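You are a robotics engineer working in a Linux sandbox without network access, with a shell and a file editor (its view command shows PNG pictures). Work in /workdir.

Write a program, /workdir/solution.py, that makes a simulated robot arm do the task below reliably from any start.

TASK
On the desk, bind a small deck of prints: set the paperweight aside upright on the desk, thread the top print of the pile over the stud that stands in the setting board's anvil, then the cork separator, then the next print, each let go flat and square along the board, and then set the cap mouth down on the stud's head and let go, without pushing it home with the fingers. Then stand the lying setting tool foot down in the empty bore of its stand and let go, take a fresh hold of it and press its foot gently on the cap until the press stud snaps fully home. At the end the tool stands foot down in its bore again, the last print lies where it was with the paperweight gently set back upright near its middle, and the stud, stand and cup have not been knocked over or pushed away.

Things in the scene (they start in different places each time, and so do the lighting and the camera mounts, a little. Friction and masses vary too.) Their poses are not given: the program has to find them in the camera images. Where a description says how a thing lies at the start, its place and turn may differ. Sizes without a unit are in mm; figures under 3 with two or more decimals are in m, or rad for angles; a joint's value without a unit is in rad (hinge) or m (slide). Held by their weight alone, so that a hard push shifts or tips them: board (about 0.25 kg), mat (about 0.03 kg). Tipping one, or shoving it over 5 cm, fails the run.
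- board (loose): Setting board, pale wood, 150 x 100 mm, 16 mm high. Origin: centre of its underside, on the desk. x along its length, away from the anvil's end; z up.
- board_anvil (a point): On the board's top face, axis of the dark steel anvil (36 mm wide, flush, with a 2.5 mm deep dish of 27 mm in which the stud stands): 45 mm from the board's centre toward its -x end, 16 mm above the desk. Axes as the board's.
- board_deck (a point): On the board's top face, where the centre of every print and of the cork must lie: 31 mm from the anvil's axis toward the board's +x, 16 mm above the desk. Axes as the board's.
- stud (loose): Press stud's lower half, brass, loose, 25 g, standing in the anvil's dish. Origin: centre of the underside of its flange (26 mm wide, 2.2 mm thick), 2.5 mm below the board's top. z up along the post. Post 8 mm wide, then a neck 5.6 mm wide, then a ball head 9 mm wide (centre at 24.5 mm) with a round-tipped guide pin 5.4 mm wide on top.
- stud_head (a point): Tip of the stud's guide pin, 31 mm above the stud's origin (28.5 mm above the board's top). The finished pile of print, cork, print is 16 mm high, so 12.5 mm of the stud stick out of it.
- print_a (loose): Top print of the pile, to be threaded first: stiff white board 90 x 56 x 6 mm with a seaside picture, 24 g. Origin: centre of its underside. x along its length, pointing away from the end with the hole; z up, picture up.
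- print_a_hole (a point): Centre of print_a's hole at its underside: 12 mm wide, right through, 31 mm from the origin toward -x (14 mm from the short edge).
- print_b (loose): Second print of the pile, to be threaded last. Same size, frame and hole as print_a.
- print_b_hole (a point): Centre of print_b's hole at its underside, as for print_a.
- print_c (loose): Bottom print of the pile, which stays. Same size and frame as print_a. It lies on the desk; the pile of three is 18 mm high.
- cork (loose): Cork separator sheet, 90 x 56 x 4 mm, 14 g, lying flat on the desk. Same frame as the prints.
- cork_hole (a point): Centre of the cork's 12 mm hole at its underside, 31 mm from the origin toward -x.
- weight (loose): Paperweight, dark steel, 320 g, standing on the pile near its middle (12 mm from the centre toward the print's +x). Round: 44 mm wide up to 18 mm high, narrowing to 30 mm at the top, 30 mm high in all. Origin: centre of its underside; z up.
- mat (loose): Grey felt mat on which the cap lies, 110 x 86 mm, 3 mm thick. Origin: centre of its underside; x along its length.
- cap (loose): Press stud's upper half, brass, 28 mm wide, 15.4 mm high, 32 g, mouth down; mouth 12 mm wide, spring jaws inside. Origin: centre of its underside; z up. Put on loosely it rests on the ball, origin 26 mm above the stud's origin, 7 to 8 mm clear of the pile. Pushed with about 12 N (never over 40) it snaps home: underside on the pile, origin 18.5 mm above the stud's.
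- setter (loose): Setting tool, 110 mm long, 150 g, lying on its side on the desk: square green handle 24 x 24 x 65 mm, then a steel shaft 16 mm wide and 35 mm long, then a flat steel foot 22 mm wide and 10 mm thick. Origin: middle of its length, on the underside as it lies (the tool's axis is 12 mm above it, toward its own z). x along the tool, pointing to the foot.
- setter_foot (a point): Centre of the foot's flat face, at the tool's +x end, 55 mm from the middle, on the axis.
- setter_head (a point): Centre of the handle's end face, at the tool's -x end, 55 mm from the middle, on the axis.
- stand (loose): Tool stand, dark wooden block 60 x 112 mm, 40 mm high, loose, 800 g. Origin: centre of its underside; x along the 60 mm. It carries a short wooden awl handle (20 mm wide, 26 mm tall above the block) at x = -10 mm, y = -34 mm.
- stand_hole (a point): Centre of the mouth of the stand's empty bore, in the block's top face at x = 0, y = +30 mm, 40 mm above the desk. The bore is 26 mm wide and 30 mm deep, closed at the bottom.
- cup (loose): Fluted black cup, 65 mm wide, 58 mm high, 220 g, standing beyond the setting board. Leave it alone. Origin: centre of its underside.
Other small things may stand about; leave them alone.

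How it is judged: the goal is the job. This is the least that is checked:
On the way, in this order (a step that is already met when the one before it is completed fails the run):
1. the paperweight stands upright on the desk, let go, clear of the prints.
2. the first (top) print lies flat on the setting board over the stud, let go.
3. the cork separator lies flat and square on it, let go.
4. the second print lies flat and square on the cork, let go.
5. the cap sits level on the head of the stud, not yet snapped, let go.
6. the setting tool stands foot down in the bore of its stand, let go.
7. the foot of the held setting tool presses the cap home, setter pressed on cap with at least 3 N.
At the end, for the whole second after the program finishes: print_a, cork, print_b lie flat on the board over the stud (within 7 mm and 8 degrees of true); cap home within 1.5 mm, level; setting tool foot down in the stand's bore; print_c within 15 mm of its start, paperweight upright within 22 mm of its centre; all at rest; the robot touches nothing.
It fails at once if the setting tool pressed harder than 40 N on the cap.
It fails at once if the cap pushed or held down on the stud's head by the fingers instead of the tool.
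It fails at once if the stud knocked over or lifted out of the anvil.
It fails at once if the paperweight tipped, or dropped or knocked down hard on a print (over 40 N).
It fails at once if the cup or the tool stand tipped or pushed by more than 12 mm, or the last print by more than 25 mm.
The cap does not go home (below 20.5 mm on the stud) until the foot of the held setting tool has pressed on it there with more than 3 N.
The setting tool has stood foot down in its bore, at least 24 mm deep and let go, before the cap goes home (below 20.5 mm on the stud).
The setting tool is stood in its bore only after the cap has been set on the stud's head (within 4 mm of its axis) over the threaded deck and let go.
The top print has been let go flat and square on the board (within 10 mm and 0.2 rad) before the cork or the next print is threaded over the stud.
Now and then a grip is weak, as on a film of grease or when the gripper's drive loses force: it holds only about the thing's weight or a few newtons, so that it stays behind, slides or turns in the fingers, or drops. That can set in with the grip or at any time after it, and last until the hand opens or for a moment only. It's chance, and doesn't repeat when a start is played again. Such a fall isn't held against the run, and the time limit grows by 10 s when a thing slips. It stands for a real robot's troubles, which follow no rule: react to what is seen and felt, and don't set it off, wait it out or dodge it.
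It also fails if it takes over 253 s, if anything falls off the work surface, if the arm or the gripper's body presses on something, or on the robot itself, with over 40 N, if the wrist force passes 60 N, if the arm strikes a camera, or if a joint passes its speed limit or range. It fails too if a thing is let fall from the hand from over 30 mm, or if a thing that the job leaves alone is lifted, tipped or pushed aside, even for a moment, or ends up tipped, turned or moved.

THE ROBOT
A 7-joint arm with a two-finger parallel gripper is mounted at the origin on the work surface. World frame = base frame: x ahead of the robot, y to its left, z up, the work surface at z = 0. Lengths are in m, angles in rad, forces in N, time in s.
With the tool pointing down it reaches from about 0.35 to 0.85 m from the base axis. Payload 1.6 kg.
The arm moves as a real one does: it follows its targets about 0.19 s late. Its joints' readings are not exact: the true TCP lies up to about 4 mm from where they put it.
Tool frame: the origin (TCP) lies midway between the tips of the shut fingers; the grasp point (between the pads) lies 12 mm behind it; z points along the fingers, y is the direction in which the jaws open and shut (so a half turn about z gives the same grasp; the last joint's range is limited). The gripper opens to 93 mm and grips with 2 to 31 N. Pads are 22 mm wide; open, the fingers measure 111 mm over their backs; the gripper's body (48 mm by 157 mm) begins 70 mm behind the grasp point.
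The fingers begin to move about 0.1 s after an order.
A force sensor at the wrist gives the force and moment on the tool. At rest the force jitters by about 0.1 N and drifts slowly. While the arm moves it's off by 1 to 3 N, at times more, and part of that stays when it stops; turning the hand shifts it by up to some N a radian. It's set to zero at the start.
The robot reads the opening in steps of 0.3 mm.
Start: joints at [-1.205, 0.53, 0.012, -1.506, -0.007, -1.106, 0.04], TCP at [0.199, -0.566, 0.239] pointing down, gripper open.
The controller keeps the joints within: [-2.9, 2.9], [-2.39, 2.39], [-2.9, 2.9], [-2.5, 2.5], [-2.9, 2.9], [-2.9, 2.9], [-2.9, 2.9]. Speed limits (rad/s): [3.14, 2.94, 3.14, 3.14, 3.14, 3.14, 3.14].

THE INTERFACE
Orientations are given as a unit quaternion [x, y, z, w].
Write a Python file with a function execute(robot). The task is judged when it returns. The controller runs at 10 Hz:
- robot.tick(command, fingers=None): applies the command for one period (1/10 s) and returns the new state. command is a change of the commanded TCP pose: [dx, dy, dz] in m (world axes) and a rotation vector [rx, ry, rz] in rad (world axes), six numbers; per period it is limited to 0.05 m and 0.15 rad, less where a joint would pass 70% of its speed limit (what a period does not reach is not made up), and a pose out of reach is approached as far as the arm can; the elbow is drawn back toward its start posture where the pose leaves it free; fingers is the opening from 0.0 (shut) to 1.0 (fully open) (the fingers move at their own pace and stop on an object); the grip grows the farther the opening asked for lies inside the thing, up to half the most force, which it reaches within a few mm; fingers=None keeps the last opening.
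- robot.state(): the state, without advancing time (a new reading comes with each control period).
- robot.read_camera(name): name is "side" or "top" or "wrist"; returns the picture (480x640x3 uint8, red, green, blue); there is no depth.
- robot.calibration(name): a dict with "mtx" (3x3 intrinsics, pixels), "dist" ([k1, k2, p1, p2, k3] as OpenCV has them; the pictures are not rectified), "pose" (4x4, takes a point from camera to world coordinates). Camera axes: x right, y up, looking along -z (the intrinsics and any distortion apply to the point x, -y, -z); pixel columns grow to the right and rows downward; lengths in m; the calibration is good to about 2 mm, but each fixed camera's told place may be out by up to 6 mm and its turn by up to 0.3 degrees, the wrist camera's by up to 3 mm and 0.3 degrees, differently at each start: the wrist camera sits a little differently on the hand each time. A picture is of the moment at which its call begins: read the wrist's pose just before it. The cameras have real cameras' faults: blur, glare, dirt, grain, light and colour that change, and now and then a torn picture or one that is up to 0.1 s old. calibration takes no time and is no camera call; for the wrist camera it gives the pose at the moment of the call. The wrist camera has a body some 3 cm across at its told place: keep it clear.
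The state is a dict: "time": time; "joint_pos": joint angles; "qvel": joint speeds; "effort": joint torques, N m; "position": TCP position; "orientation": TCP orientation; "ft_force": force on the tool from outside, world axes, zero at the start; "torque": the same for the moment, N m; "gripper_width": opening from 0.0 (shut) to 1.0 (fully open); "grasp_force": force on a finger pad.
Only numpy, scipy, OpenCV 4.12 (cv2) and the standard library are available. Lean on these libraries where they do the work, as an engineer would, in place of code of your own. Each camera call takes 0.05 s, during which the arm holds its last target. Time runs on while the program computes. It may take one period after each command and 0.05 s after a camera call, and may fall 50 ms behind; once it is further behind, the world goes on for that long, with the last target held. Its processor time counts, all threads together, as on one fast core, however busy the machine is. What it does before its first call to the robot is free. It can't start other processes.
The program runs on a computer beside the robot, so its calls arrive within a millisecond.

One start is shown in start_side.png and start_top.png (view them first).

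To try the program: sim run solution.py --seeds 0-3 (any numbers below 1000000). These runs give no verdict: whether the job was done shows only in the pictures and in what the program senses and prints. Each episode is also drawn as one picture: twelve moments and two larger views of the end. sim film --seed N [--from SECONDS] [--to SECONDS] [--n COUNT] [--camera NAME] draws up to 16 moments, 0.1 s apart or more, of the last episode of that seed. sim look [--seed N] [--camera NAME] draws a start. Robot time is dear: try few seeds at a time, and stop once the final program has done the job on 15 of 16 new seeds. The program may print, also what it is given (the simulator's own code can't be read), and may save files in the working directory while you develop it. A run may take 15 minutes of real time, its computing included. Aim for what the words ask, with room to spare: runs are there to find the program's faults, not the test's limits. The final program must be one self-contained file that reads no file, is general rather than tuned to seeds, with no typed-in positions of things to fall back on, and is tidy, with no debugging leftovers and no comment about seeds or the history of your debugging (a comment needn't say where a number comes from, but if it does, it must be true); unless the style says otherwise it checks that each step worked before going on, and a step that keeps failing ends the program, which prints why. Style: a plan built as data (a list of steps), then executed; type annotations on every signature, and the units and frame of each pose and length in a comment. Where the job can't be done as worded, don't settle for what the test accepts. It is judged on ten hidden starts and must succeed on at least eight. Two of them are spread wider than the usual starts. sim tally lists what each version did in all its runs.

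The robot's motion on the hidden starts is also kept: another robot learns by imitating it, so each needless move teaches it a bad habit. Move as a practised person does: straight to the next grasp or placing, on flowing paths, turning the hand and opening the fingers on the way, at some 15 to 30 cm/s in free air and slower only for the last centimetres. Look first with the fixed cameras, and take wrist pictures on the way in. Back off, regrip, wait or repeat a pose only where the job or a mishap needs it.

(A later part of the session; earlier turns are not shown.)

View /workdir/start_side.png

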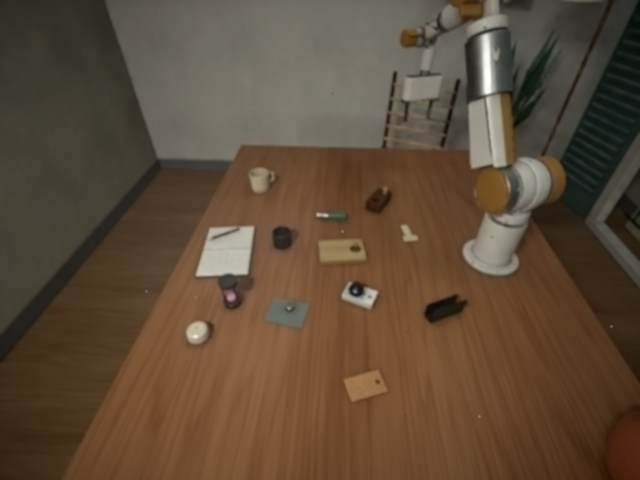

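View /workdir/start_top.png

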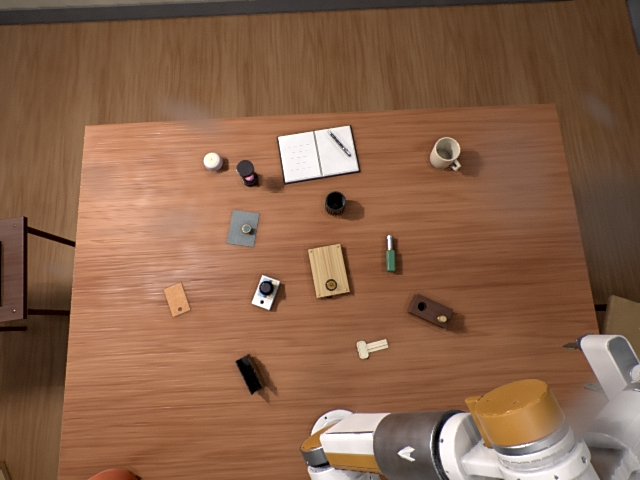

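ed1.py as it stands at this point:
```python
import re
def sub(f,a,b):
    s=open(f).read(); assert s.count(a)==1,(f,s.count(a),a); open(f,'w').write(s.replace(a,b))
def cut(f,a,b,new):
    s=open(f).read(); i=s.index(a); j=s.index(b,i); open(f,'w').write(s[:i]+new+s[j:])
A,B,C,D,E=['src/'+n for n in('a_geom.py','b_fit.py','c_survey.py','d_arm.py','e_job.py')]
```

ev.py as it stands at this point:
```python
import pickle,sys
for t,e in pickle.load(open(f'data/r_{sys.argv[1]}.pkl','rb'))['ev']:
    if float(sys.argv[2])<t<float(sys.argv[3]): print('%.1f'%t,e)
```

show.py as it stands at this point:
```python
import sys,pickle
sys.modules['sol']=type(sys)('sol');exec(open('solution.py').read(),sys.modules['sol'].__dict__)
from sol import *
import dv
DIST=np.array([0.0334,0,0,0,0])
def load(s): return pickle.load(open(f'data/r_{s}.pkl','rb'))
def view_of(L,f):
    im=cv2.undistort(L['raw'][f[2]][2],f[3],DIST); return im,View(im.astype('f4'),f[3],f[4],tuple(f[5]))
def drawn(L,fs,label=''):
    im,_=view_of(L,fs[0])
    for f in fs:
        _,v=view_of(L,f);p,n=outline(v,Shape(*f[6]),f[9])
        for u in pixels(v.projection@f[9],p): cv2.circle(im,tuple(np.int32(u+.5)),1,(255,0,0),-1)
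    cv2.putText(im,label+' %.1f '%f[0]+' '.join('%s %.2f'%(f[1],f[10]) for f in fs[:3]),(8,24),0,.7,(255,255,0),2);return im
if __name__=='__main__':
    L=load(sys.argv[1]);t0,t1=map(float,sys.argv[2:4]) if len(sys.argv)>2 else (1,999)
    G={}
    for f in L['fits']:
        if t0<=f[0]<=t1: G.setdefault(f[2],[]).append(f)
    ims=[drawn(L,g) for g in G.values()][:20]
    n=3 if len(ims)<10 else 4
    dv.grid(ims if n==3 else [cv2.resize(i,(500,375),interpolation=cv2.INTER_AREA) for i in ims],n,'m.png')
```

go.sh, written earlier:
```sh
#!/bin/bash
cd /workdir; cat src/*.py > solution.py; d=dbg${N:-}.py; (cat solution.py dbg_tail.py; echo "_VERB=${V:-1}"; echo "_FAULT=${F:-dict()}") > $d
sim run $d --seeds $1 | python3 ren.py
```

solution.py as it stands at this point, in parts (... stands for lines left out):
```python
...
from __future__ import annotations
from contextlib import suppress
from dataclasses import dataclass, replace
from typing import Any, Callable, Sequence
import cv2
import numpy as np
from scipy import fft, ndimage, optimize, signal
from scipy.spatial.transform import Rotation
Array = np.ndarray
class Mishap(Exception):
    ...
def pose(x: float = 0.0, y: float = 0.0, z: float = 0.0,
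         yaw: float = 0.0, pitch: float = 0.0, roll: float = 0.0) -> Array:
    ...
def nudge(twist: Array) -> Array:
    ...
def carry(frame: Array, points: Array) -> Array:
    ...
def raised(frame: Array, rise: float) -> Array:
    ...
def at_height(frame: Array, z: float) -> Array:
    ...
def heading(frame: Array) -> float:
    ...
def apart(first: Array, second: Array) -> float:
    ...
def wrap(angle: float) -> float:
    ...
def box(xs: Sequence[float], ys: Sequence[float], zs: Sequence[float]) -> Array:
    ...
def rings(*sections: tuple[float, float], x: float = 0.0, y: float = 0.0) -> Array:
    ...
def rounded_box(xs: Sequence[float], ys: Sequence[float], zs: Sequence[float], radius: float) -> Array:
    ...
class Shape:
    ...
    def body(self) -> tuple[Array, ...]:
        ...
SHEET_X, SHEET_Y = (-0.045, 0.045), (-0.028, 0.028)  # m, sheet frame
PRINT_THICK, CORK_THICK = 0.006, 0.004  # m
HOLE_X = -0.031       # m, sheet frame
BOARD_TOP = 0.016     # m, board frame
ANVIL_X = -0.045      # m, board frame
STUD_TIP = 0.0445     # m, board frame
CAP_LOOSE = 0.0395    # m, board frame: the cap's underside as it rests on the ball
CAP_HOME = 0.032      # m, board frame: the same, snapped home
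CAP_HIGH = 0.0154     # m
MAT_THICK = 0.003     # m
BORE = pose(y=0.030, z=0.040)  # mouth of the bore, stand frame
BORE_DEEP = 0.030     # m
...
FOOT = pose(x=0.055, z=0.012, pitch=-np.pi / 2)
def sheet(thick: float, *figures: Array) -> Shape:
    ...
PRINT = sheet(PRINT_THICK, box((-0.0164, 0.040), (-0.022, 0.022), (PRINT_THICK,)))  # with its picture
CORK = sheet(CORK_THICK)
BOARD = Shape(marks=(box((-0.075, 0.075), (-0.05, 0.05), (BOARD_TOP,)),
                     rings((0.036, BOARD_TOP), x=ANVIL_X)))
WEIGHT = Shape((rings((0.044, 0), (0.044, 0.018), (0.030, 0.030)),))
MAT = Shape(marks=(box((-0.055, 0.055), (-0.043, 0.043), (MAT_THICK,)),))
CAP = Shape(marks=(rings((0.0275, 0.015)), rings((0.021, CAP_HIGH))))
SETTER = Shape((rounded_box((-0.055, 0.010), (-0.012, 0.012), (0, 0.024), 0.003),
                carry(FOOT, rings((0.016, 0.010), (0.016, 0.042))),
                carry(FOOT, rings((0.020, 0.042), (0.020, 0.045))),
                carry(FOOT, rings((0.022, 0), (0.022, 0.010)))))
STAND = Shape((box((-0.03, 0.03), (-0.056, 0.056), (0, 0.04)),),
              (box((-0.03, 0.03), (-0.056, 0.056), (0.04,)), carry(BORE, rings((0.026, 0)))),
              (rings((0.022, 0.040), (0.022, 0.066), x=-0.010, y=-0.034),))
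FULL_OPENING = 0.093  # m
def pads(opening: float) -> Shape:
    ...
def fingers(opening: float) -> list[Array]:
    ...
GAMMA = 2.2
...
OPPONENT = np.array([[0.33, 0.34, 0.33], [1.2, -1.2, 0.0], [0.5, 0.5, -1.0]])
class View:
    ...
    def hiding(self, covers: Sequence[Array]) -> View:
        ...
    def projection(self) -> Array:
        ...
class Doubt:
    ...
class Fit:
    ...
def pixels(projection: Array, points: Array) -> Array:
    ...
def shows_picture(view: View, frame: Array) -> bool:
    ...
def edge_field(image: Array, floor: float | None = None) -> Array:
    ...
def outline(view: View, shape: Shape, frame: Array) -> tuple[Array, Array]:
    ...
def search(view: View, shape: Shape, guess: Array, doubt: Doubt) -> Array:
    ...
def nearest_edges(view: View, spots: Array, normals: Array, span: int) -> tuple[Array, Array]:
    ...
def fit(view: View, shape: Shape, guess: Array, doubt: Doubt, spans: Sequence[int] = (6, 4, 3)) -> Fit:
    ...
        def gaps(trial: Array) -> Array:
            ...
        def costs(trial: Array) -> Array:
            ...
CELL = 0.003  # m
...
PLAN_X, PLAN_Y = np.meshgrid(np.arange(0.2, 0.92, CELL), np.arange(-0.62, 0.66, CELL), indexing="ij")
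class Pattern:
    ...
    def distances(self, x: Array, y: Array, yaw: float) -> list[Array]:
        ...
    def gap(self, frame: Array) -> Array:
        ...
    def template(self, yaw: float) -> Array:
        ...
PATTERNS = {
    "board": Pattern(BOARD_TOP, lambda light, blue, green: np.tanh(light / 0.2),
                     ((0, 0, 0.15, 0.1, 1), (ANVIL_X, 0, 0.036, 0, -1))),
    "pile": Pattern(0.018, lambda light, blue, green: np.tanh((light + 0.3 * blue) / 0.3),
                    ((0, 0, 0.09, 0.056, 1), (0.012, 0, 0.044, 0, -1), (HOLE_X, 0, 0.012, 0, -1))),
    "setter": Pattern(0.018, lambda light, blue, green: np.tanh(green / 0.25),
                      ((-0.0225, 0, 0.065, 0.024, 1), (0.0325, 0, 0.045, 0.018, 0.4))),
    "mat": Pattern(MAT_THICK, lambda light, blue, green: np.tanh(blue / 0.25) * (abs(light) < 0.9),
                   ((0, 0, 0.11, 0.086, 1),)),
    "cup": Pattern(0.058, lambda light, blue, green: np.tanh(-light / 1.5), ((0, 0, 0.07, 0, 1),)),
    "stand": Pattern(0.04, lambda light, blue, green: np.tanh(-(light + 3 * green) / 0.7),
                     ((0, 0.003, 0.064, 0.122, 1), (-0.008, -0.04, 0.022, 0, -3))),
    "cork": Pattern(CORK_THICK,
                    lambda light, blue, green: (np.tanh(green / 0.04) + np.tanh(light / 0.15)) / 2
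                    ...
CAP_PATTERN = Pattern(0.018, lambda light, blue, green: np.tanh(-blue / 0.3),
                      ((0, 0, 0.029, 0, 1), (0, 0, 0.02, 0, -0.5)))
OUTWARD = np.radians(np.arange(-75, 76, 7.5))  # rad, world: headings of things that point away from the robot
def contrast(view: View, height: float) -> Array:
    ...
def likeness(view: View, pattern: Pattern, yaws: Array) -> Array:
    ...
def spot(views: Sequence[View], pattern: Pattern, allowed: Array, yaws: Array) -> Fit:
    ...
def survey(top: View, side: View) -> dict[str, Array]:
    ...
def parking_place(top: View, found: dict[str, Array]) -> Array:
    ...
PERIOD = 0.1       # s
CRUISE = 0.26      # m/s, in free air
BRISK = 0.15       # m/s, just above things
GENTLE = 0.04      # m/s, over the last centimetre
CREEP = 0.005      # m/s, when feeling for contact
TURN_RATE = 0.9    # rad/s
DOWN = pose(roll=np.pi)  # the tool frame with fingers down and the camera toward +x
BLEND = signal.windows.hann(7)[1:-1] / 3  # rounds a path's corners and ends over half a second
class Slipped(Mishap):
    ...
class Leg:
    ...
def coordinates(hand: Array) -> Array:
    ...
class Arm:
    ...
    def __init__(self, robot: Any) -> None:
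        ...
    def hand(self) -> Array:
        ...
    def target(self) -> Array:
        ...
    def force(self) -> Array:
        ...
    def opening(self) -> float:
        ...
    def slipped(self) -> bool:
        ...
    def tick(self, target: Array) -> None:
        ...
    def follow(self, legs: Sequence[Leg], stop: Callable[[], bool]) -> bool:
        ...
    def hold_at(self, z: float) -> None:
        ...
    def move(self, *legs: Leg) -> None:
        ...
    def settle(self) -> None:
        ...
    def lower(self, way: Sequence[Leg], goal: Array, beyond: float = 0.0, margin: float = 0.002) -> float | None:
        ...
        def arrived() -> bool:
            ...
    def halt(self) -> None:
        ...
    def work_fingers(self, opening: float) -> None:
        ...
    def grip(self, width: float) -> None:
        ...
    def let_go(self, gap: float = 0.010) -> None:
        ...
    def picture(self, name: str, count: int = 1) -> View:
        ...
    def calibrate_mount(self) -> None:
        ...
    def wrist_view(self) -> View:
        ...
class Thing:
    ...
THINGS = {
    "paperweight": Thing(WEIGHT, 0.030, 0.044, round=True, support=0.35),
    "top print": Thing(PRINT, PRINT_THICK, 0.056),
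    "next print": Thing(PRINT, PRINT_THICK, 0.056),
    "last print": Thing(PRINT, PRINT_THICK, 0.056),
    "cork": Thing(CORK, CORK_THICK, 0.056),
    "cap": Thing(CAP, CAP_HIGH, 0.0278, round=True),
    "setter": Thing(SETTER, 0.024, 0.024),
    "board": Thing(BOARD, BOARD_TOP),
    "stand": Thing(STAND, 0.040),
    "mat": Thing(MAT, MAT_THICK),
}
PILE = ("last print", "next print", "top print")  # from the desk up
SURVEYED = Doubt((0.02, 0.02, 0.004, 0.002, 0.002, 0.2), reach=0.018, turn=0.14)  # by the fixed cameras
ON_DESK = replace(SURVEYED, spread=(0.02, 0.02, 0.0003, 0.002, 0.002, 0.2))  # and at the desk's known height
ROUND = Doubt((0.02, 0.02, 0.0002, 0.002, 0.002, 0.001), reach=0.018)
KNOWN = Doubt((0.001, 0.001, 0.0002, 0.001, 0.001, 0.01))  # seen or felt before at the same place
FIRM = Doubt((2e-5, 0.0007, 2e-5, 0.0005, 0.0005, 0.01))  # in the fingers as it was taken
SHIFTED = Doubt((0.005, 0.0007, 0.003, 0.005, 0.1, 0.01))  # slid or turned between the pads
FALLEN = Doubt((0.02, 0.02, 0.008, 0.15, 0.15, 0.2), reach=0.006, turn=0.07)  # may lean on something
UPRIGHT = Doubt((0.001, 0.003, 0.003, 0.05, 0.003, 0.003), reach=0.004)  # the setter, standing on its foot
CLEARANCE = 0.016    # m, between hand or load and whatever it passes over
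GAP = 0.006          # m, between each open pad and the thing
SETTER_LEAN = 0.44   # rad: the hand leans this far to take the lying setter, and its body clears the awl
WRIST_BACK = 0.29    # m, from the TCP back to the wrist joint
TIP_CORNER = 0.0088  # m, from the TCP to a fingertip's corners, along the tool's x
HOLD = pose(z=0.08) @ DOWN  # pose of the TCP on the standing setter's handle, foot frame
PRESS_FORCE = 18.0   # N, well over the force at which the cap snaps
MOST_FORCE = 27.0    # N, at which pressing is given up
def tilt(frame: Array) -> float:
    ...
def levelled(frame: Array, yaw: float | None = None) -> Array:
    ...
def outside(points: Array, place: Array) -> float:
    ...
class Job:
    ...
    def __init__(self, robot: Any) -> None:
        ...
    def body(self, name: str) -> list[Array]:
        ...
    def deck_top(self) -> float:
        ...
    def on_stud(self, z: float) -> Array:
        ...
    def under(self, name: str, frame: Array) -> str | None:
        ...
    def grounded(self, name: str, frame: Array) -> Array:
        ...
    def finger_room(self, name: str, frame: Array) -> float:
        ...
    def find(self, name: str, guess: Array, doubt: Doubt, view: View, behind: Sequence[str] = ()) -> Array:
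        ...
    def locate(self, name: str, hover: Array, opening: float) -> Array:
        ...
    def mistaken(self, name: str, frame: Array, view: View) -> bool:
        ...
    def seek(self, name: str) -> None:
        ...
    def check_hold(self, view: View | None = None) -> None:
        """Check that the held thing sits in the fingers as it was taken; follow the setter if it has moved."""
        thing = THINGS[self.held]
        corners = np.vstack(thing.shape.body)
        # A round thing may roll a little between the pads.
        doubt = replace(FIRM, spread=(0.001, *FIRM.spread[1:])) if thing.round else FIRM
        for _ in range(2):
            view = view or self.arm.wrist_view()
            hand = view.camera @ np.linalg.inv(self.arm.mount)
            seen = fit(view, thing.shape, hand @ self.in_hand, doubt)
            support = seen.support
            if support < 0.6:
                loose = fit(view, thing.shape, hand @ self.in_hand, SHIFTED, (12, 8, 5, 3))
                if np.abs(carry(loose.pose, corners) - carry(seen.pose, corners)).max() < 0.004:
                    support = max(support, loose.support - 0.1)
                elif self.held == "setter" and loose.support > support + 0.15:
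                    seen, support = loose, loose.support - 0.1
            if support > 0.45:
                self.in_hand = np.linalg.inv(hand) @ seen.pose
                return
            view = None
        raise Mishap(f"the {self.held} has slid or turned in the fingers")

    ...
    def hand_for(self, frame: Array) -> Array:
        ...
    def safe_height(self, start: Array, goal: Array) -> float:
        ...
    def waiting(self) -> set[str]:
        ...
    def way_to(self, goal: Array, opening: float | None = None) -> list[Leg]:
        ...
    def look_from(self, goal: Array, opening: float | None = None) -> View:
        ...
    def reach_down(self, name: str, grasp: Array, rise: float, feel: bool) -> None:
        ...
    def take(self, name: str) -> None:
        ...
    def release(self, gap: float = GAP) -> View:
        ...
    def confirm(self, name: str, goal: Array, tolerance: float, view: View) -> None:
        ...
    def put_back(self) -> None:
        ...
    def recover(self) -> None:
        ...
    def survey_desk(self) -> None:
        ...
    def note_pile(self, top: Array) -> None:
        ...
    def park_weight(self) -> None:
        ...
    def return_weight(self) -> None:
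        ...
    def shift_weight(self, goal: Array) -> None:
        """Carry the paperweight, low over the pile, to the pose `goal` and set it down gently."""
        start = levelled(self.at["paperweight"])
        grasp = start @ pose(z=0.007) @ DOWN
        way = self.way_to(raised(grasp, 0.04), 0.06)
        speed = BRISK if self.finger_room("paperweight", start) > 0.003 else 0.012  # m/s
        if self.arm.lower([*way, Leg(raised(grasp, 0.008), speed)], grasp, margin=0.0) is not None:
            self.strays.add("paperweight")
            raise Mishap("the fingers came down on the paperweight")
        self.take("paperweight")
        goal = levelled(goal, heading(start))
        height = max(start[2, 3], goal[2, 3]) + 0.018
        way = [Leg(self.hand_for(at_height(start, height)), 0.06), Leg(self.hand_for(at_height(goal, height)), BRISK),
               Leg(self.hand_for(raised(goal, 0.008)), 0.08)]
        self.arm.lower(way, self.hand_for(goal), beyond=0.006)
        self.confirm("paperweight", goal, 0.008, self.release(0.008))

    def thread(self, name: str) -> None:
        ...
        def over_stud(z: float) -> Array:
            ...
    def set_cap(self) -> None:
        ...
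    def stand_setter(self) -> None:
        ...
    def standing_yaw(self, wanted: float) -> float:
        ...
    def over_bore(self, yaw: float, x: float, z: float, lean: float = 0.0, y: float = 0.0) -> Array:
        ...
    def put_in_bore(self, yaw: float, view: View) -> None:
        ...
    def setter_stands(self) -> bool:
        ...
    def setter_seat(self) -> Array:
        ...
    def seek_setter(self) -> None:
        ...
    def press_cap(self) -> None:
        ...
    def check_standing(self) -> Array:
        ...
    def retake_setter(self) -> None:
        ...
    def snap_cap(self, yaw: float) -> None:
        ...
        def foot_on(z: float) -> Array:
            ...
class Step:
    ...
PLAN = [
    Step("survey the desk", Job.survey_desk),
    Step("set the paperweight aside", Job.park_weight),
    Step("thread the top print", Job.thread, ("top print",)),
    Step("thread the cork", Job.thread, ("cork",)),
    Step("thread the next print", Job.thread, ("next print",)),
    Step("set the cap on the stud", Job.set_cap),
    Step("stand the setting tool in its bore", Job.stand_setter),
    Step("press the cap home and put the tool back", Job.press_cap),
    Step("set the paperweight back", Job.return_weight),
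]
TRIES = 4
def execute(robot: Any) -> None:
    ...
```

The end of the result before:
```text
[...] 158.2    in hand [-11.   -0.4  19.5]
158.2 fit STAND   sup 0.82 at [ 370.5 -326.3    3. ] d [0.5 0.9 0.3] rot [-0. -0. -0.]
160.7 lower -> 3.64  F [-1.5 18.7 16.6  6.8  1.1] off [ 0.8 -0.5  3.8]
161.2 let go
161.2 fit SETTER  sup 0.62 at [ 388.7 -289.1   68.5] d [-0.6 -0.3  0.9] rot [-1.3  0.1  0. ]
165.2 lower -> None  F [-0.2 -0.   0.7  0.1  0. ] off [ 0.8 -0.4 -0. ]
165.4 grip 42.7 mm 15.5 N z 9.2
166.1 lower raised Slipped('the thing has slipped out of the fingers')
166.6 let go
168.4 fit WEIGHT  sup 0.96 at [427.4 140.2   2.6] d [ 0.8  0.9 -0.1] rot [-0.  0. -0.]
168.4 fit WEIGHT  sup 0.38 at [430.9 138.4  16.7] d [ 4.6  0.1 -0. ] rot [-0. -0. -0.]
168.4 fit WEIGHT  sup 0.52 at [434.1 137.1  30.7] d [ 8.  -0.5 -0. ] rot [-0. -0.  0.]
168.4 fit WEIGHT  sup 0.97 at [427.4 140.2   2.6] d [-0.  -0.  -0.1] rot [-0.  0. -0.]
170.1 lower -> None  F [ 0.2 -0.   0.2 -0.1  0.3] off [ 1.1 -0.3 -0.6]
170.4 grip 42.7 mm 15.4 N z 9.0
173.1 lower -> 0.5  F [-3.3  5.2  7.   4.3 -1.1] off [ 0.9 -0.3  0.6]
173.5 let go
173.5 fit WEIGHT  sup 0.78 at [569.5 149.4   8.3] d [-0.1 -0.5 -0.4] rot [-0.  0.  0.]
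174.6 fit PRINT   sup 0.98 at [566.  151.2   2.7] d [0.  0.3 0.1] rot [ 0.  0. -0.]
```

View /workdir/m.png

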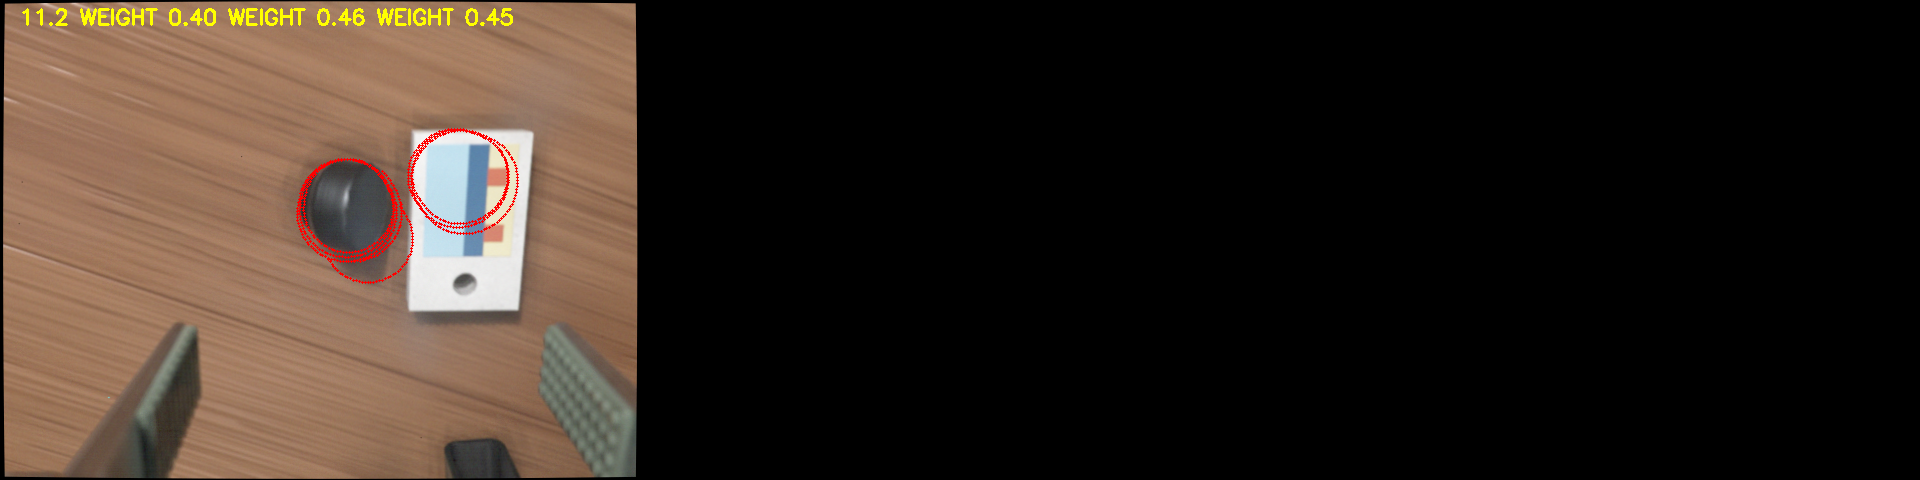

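```bash
cd /workdir; cat > ed4.py <<'EOF'
from ed1 import *
cut(E,'        height = max(start[2, 3], goal[2, 3]) + 0.018','        self.arm.lower(way, self.hand_for(goal), beyond=0.006)','''        height = max(start[2, 3], goal[2, 3]) + 0.02
        # The lift ends slowly: if the weight stays behind, that is felt before the fingers can sweep it aside.
        way = [Leg(self.hand_for(raised(start, 0.016)), 0.06), Leg(self.hand_for(raised(start, 0.02)), 0.015),
               Leg(self.hand_for(at_height(start, height)), 0.08), Leg(self.hand_for(at_height(goal, height)), BRISK),
               Leg(self.hand_for(raised(goal, 0.008)), 0.08)]
''')
cut(E,'            if support < 0.6:','            if support > 0.45:','''            if support <= 0.45:
                loose = fit(view, thing.shape, hand @ self.in_hand, SHIFTED, (12, 8, 5, 3))
                moved = np.abs(carry(loose.pose, corners) - carry(seen.pose, corners)).max()
                # So close to the camera, shifts smaller than these (m) are errors of the fit.
                if moved < (0.007 if self.held == "setter" else 0.004):
                    support = loose.support - 0.1
                elif self.held == "setter":
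                    seen, support = loose, loose.support - 0.15
''')
EOF
python3 ed4.py; cat src/*.py > solution.py
(V=0 N=1 F="{'paperweight':(3,0,.5),'cap':(3,0,.7),'setter2':(.2,3.6,1.3),'paperweight2':(3,1.2,.3)}" ./go.sh 14 > o1 2>&1 &
sleep 1; V=0 N=2 F="{'paperweight':(3,1.3,.2),'cork':(3,2.6,.3),'cap':(3,2.4,.3),'setter':(.25,0.9,.1)}" ./go.sh 15 > o2 2>&1 &
sleep 1; V=0 N=3 F="{'setter':(.2,0.3,.25)}" ./go.sh 16 > o3 2>&1 & wait); cat o1 o2 o3 | cut -c1-250
```

```text
seed 14: ran (129.81 s, 1.76 s of it while the program computed)
  peaks (forces smoothed over 0.04 s; joint_speed as a share of its limit): {'wrist_N': 18.34, 'joint_speed': 0.38}
  printed:
    8.0 s, set the paperweight aside: the thing has slipped out of the fingers
    52.1 s, set the cap on the stud: the thing has slipped out of the fingers
    85.6 s, press the cap home and put the tool back: the setter slid up between the fingers
    106.0 s, set the paperweight back: the thing has slipped out of the fingers
    115.4 s, set the paperweight back: the last print is not where it should be
    121.8 s, set the paperweight back: the last print is not where it should be
    128.4 s, set the paperweight back: the last print is not where it should be
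    Stopped: could not set the paperweight back in 4 tries.
seed 14 drawn, picture: /workdir/pics/film_50_14.png
1 run
seed 15: ran (139.63 s, 4.83 s of it while the program computed)
  peaks (forces smoothed over 0.04 s; joint_speed as a share of its limit): {'wrist_N': 18.12, 'joint_speed': 0.41}
  printed:
    9.2 s, set the paperweight aside: the thing has slipped out of the fingers
    32.7 s, thread the cork: the thing has slipped out of the fingers
    39.2 s, thread the cork: the thing has slipped out of the fingers
    63.3 s, set the cap on the stud: the thing has slipped out of the fingers
    92.2 s, stand the setting tool in its bore: the setter does not go into the bore
    Done in 137.8 s.
seed 15 drawn, picture: /workdir/pics/film_51_15.png
1 run
seed 16: ran (107.79 s, 2.24 s of it while the program computed)
  peaks (forces smoothed over 0.04 s; joint_speed as a share of its limit): {'wrist_N': 22.68, 'joint_speed': 0.42}
  printed:
    54.4 s, stand the setting tool in its bore: the setter has slid or turned in the fingers
    84.1 s, press the cap home and put the tool back: the setter slid up between the fingers
    Done in 106.0 s.
seed 16 drawn, picture: /workdir/pics/film_52_16.png
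1 run
```

```bash
cd /workdir; python3 ev.py 14 104 116; echo; python3 ev.py 15 30 42; echo ..; python3 ev.py 15 73 112; echo; python3 ev.py 16 52 106; python3 show.py 14 105 116
```

View /workdir/m.png

```text
104.3 grip 43.0 mm 15.5 N z 8.7
106.0 lower raised Slipped('the thing has slipped out of the fingers')
106.5 let go
108.3 fit WEIGHT  sup 0.86 at [359.3 378.5   2.1] d [ 1.8 16.7 -0. ] rot [-0.  0. -0.]
108.3 fit WEIGHT  sup 0.47 at [360.9 378.2  16.1] d [ 3.2 15.9 -0. ] rot [0.1 0.  0. ]
108.3 fit WEIGHT  sup 0.52 at [361.6 378.4  30.2] d [ 3.9 15.9 -0. ] rot [ 0. -0. -0.]
108.3 fit WEIGHT  sup 0.86 at [359.3 378.5   2.1] d [-0.  0. -0.] rot [-0.  0. -0.]
111.1 lower -> None  F [-0.2  0.3 -0.4 -0.4 -0.5] off [-0.4 -0.3  0.6]
111.4 grip 42.7 mm 15.5 N z 9.7
113.7 lower -> -0.08  F [-3.4 -3.3 -0.8  4.6 -3. ] off [-0.1  0.   0. ]
114.1 let go
114.1 fit WEIGHT  sup 0.78 at [373.5 326.9   7.7] d [-0.7  0.2 -0.4] rot [0.  0.  0.1]
115.2 fit PRINT   sup 0.31 at [374.8 307.7   2.1] d [ -1.6 -19.2  -0. ] rot [-0.   0.1 -3.9]
115.2 fit PRINT   sup 0.32 at [374.8 307.7   2.1] d [ -1.6 -19.2  -0.1] rot [-0.   0.1 -4. ]
115.2 fit PRINT   sup 0.31 at [374.7 307.7   2.1] d [ -1.6 -19.2  -0. ] rot [-0.   0.1 -3.9]

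30.7 fit CORK    sup 0.67 at [610.2 199.4  65.6] d [0.  0.1 0. ] rot [ 0.  0. -0.]
30.7    in hand [ 8.  -0.2  1.1]
31.7 fit CORK    sup 0.61 at [641.5  21.5  66.8] d [0. 0. 0.] rot [-0.   0.   0.1]
31.7    in hand [ 8.  -0.2  1.1]
31.7 fit BOARD   sup 1.00 at [654.7  14.6   3.1] d [-0.  -0.3  0. ] rot [-0.   0.  -0.1]
32.7 lower raised Slipped('the thing has slipped out of the fingers')
33.2 let go
35.0 fit CORK    sup 0.67 at [673.7 -20.5   1. ] d [ 44.4 -25.8  -2.8] rot [11.1 -2.7  0.8]
35.0 fit CORK    sup 0.96 at [641.   20.6  22.2] d [-1.   0.7  4.4] rot [-0.7  0.4 -0.1]
35.0 fit CORK    sup 0.96 at [641.   20.6  22.3] d [-1.   0.7 -9.5] rot [-0.7  0.4 -0.1]
36.6 fit CORK    sup 0.91 at [641.9  20.3  24. ] d [ 0.9  0.1 -0.5] rot [-0.   0.   0.1]
38.1 lower -> None  F [0.4 0.6 0.9 0.5 0.6] off [ 0.1  0.1 -0.8]
38.4 grip 54.6 mm 15.5 N z 25.7
39.2 lower raised Slipped('the thing has slipped out of the fingers')
39.7 let go
41.5 fit CORK    sup 0.96 at [642.4  22.4  22.5] d [-0.3  2.7 18.7] rot [-1.3  0.1  0.6]
41.5 fit CORK    sup 0.96 at [642.4  22.4  22.6] d [-0.3  2.7  4.8] rot [-1.3  0.1  0.6]
41.5 fit CORK    sup 0.96 at [642.4  22.4  22.7] d [-0.3  2.7 -9.1] rot [-1.3  0.1  0.6]
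..
73.6 fit SETTER  sup 0.79 at [ 572.2 -204.     3.7] d [ 0.2 -7.  -0. ] rot [-0.1 -0.  -7. ]
75.9 lower -> -1.54  F [0.2 4.9 8.  5.6 0.9] off [ 0.1  0.2 -1.3]
76.3 grip 23.8 mm 15.4 N z 7.2
76.9 fit SETTER  sup 0.76 at [ 572.3 -204.2   47.9] d [0.  0.5 0. ] rot [ 0.  -0.   0.1]
76.9    in hand [20.8 -0.5 15.1]
78.7 fit SETTER  sup 0.68 at [ 438.2 -263.   127.6] d [0.  0.1 0. ] rot [ 0. -0. -0.]
78.7    in hand [20.8 -0.5 15.1]
78.7 fit STAND   sup 0.77 at [ 409.9 -295.6    2.6] d [-0.8 -6.3  0.3] rot [-0.2  0.2  0.5]
80.6 lower -> 30.6  F [ 1.9 13.2 18.1  6.8  0.9] off [ 0.5 -0.4 30.8]
82.4 lower -> 30.43  F [-0.9  8.  12.   5.5  1.8] off [ 0.3 -0.1 30.5]
84.2 lower -> 30.89  F [-0.8  7.4 12.5  5.5  1.3] off [-0.3 -0.1 31. ]
86.1 lower -> 30.03  F [-0.4 10.1 14.4  6.5  1.7] off [ 0.3 -0.2 30.2]
88.0 lower -> 31.03  F [ 0.4 11.7 15.2  6.8  1.5] off [-0.4 -0.1 31.1]
89.8 lower -> 30.64  F [-1.2  6.  10.4  4.4  1.2] off [ 0.2 -0.2 30.7]
91.6 lower -> 30.77  F [-1.3  6.  10.9  4.6  1.3] off [ 0.1 -0.4 30.9]
98.1 lower -> 7.82  F [-1.5 -1.4  1.5  2.   1.5] off [ 1.4 -0.4  6.2]
98.6 let go
106.3 fit SETTER  sup 0.68 at [ 572.9 -203.8    3.8] d [-1.6 -4.   0. ] rot [-0. -0. -2.]
108.5 lower -> -1.52  F [0.2 5.4 8.  5.6 1.1] off [-0.  -0.1 -1.3]
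108.9 grip 23.8 mm 15.4 N z 7.2
109.5 fit SETTER  sup 0.75 at [ 572.6 -203.7   47.8] d [0.  0.6 0. ] rot [ 0.  -0.   0.2]
109.5    in hand [21.  -0.5 15.1]
111.4 fit SETTER  sup 0.85 at [ 434.9 -268.4  127.6] d [ 0. -0.  0.] rot [-0.  -0.   0.2]
111.4    in hand [21.  -0.5 15.1]
111.4 fit STAND   sup 0.90 at [ 409.8 -295.6    2.5] d [-0.  -0.   0.2] rot [-0.1  0.1  0. ]

53.4 lower -> -0.91  F [1.  6.8 9.7 6.5 1.9] off [ 0.  -0.1 -0.6]
53.8 grip 23.8 mm 15.5 N z 6.8
54.4 fit SETTER  sup 0.31 at [ 555.6 -237.5   48.1] d [0.  0.5 0. ] rot [ 0.  -0.  -0.2]
54.4 fit SETTER  sup 0.43 at [ 559.9 -235.1   40.3] d [ 5.1  0.7 -7.7] rot [-0.1  0.9 -0.4]
54.4 fit SETTER  sup 0.35 at [ 555.5 -237.6   57.2] d [0.  0.5 0. ] rot [-0.  -0.  -1.7]
54.4 fit SETTER  sup 0.41 at [ 559.5 -234.8   51.4] d [ 5.   1.1 -5.6] rot [-0.2 -1.8  0.4]
54.4 check_hold raised Mishap('the setter has slid or turned in the fingers')
54.7 lower raised Slipped('the thing has slipped out of the fingers')
55.2 let go
62.2 fit SETTER  sup 0.97 at [ 555.8 -236.6    2.2] d [ 3.8  4.3 -0.5] rot [-0.1  0.   3.3]
64.3 lower -> -0.87  F [1.3 6.7 9.3 6.1 1.3] off [ 0.  -0.1 -0.6]
64.7 grip 23.8 mm 15.5 N z 6.8
65.3 fit SETTER  sup 0.88 at [ 555.9 -236.6   47.8] d [0.  0.4 0. ] rot [ 0.  -0.  -0.4]
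65.3    in hand [20.8 -0.2 15.1]
67.2 fit SETTER  sup 0.70 at [ 446.6 -221.   127. ] d [-0.  0. -0.] rot [-0.  0.  0.]
67.2    in hand [20.8 -0.3 15.1]
67.2 fit STAND   sup 0.88 at [ 435.6 -257.9    2.3] d [ 4.7 -0.3  0.4] rot [-0.1  0.2 -1. ]
70.3 lower -> 0.58  F [-1.4 -0.2  2.   1.8 -1.3] off [ 0.1 -0.   0.6]
70.8 let go
72.9 fit SETTER  sup 0.77 at [ 429.2 -233.1   67. ] d [ 0.2  0.7 -0.1] rot [ 0.7  0.2 -0.2]
73.4 grip 23.8 mm 15.5 N z 92.6
74.5 fit SETTER  sup 0.91 at [ 433.2 -170.2  139.7] d [0.  0.3 0. ] rot [-0.   0.  -0.2]
74.5    in hand [-11.7  -0.6  25.6]
75.7 fit SETTER  sup 0.84 at [439.   32.2 128. ] d [ 0.  -0.2  0. ] rot [-0.   0.  -0.3]
75.7    in hand [-11.7  -0.4  25.6]
75.7 fit BOARD   sup 0.99 at [493.9  32.5   1.7] d [-0.7 -0.5 -0.1] rot [-0. -0. -0.]
77.5 lower -> -0.34  F [-1.5  0.7  2.9  1.5 -0.1] off [-0.5 -0.1 -0.3]
80.0 fit SETTER  sup 0.79 at [437.3 -29.7 140. ] d [-0.   0.3 -0. ] rot [-0.   0.   0.6]
80.0    in hand [-11.6  -0.8  13. ]
81.2 fit SETTER  sup 0.81 at [ 429.4 -232.4  139.6] d [-0.  0. -0.] rot [-0.   0.  -0.2]
81.2    in hand [-11.6  -0.9  13. ]
81.2 fit STAND   sup 0.87 at [ 435.4 -257.9    2.2] d [-0.2 -0.  -0.1] rot [-0.1  0.1  0.1]
83.6 lower -> 4.71  F [-1.7 26.1 22.3  5.3 -0.1] off [ 0.  -0.2  4.9]
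84.1 let go
84.1 fit SETTER  sup 0.74 at [ 427.7 -233.6   69.1] d [-2.   0.7 -1.4] rot [-0.2  0.2 -0.3]
86.1 fit SETTER  sup 0.78 at [ 427.4 -233.9   66.7] d [ 0.3  0.2 -0.3] rot [-0.1  0.3 -0.2]
86.5 grip 23.8 mm 15.5 N z 94.3
87.7 fit SETTER  sup 0.94 at [ 431.9 -147.6  140.3] d [-0.  -0.1 -0. ] rot [ 0.  -0.  -0.1]
87.7    in hand [-12.4  -0.2  27.6]
88.9 fit SETTER  sup 0.88 at [438.5  31.9 127.9] d [ 0. -0.  0.] rot [-0.  -0.  -0.3]
88.9    in hand [-12.4  -0.2  27.6]
88.9 fit BOARD   sup 0.99 at [493.9  32.5   1.6] d [ 0.   0.  -0.1] rot [-0. -0.  0.]
90.5 lower -> None  F [-1.4 -1.5 -1.9 -1.8 -1.8] off [-0.1 -0.1 -1.4]
92.5 fit SETTER  sup 0.94 at [436.9 -42.1 140.3] d [0.  0.2 0. ] rot [-0.   0.   0.3]
92.5    in hand [-12.4  -0.4  27.3]
93.7 fit SETTER  sup 0.87 at [ 429.2 -232.1  139.4] d [0.  0.1 0. ] rot [-0.  0. -0.]
93.7    in hand [-12.3  -0.5  27.3]
93.7 fit STAND   sup 0.89 at [ 435.2 -257.9    2.1] d [-0.2 -0.1 -0.1] rot [-0.1  0.1  0.1]
96.6 lower -> 0.03  F [-1.5  6.6  8.   3.  -1.6] off [-0.   0.   0.2]
97.1 let go
97.1 fit SETTER  sup 0.77 at [ 428.5 -232.9   66.8] d [ 0.1  0.8 -0.3] rot [ 0.6  0.2 -0.1]
101.3 lower -> None  F [-0.8 -0.2 -0.   0.3  0.3] off [ 0.2  0.1 -0.1]
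101.6 grip 43.0 mm 15.5 N z 8.7
104.4 lower -> -0.31  F [-2.3 -2.4  1.2  5.1  0.4] off [ 0.4  0.4 -0.3]
104.8 let go
104.8 fit WEIGHT  sup 0.81 at [555.2 437.4   8.3] d [-0.2  0.3 -0.4] rot [-0.   0.   0.2]
106.0 fit PRINT   sup 1.00 at [551.3 437.4   2.7] d [-0.1  0.2  0. ] rot [-0. -0. -0.]
```

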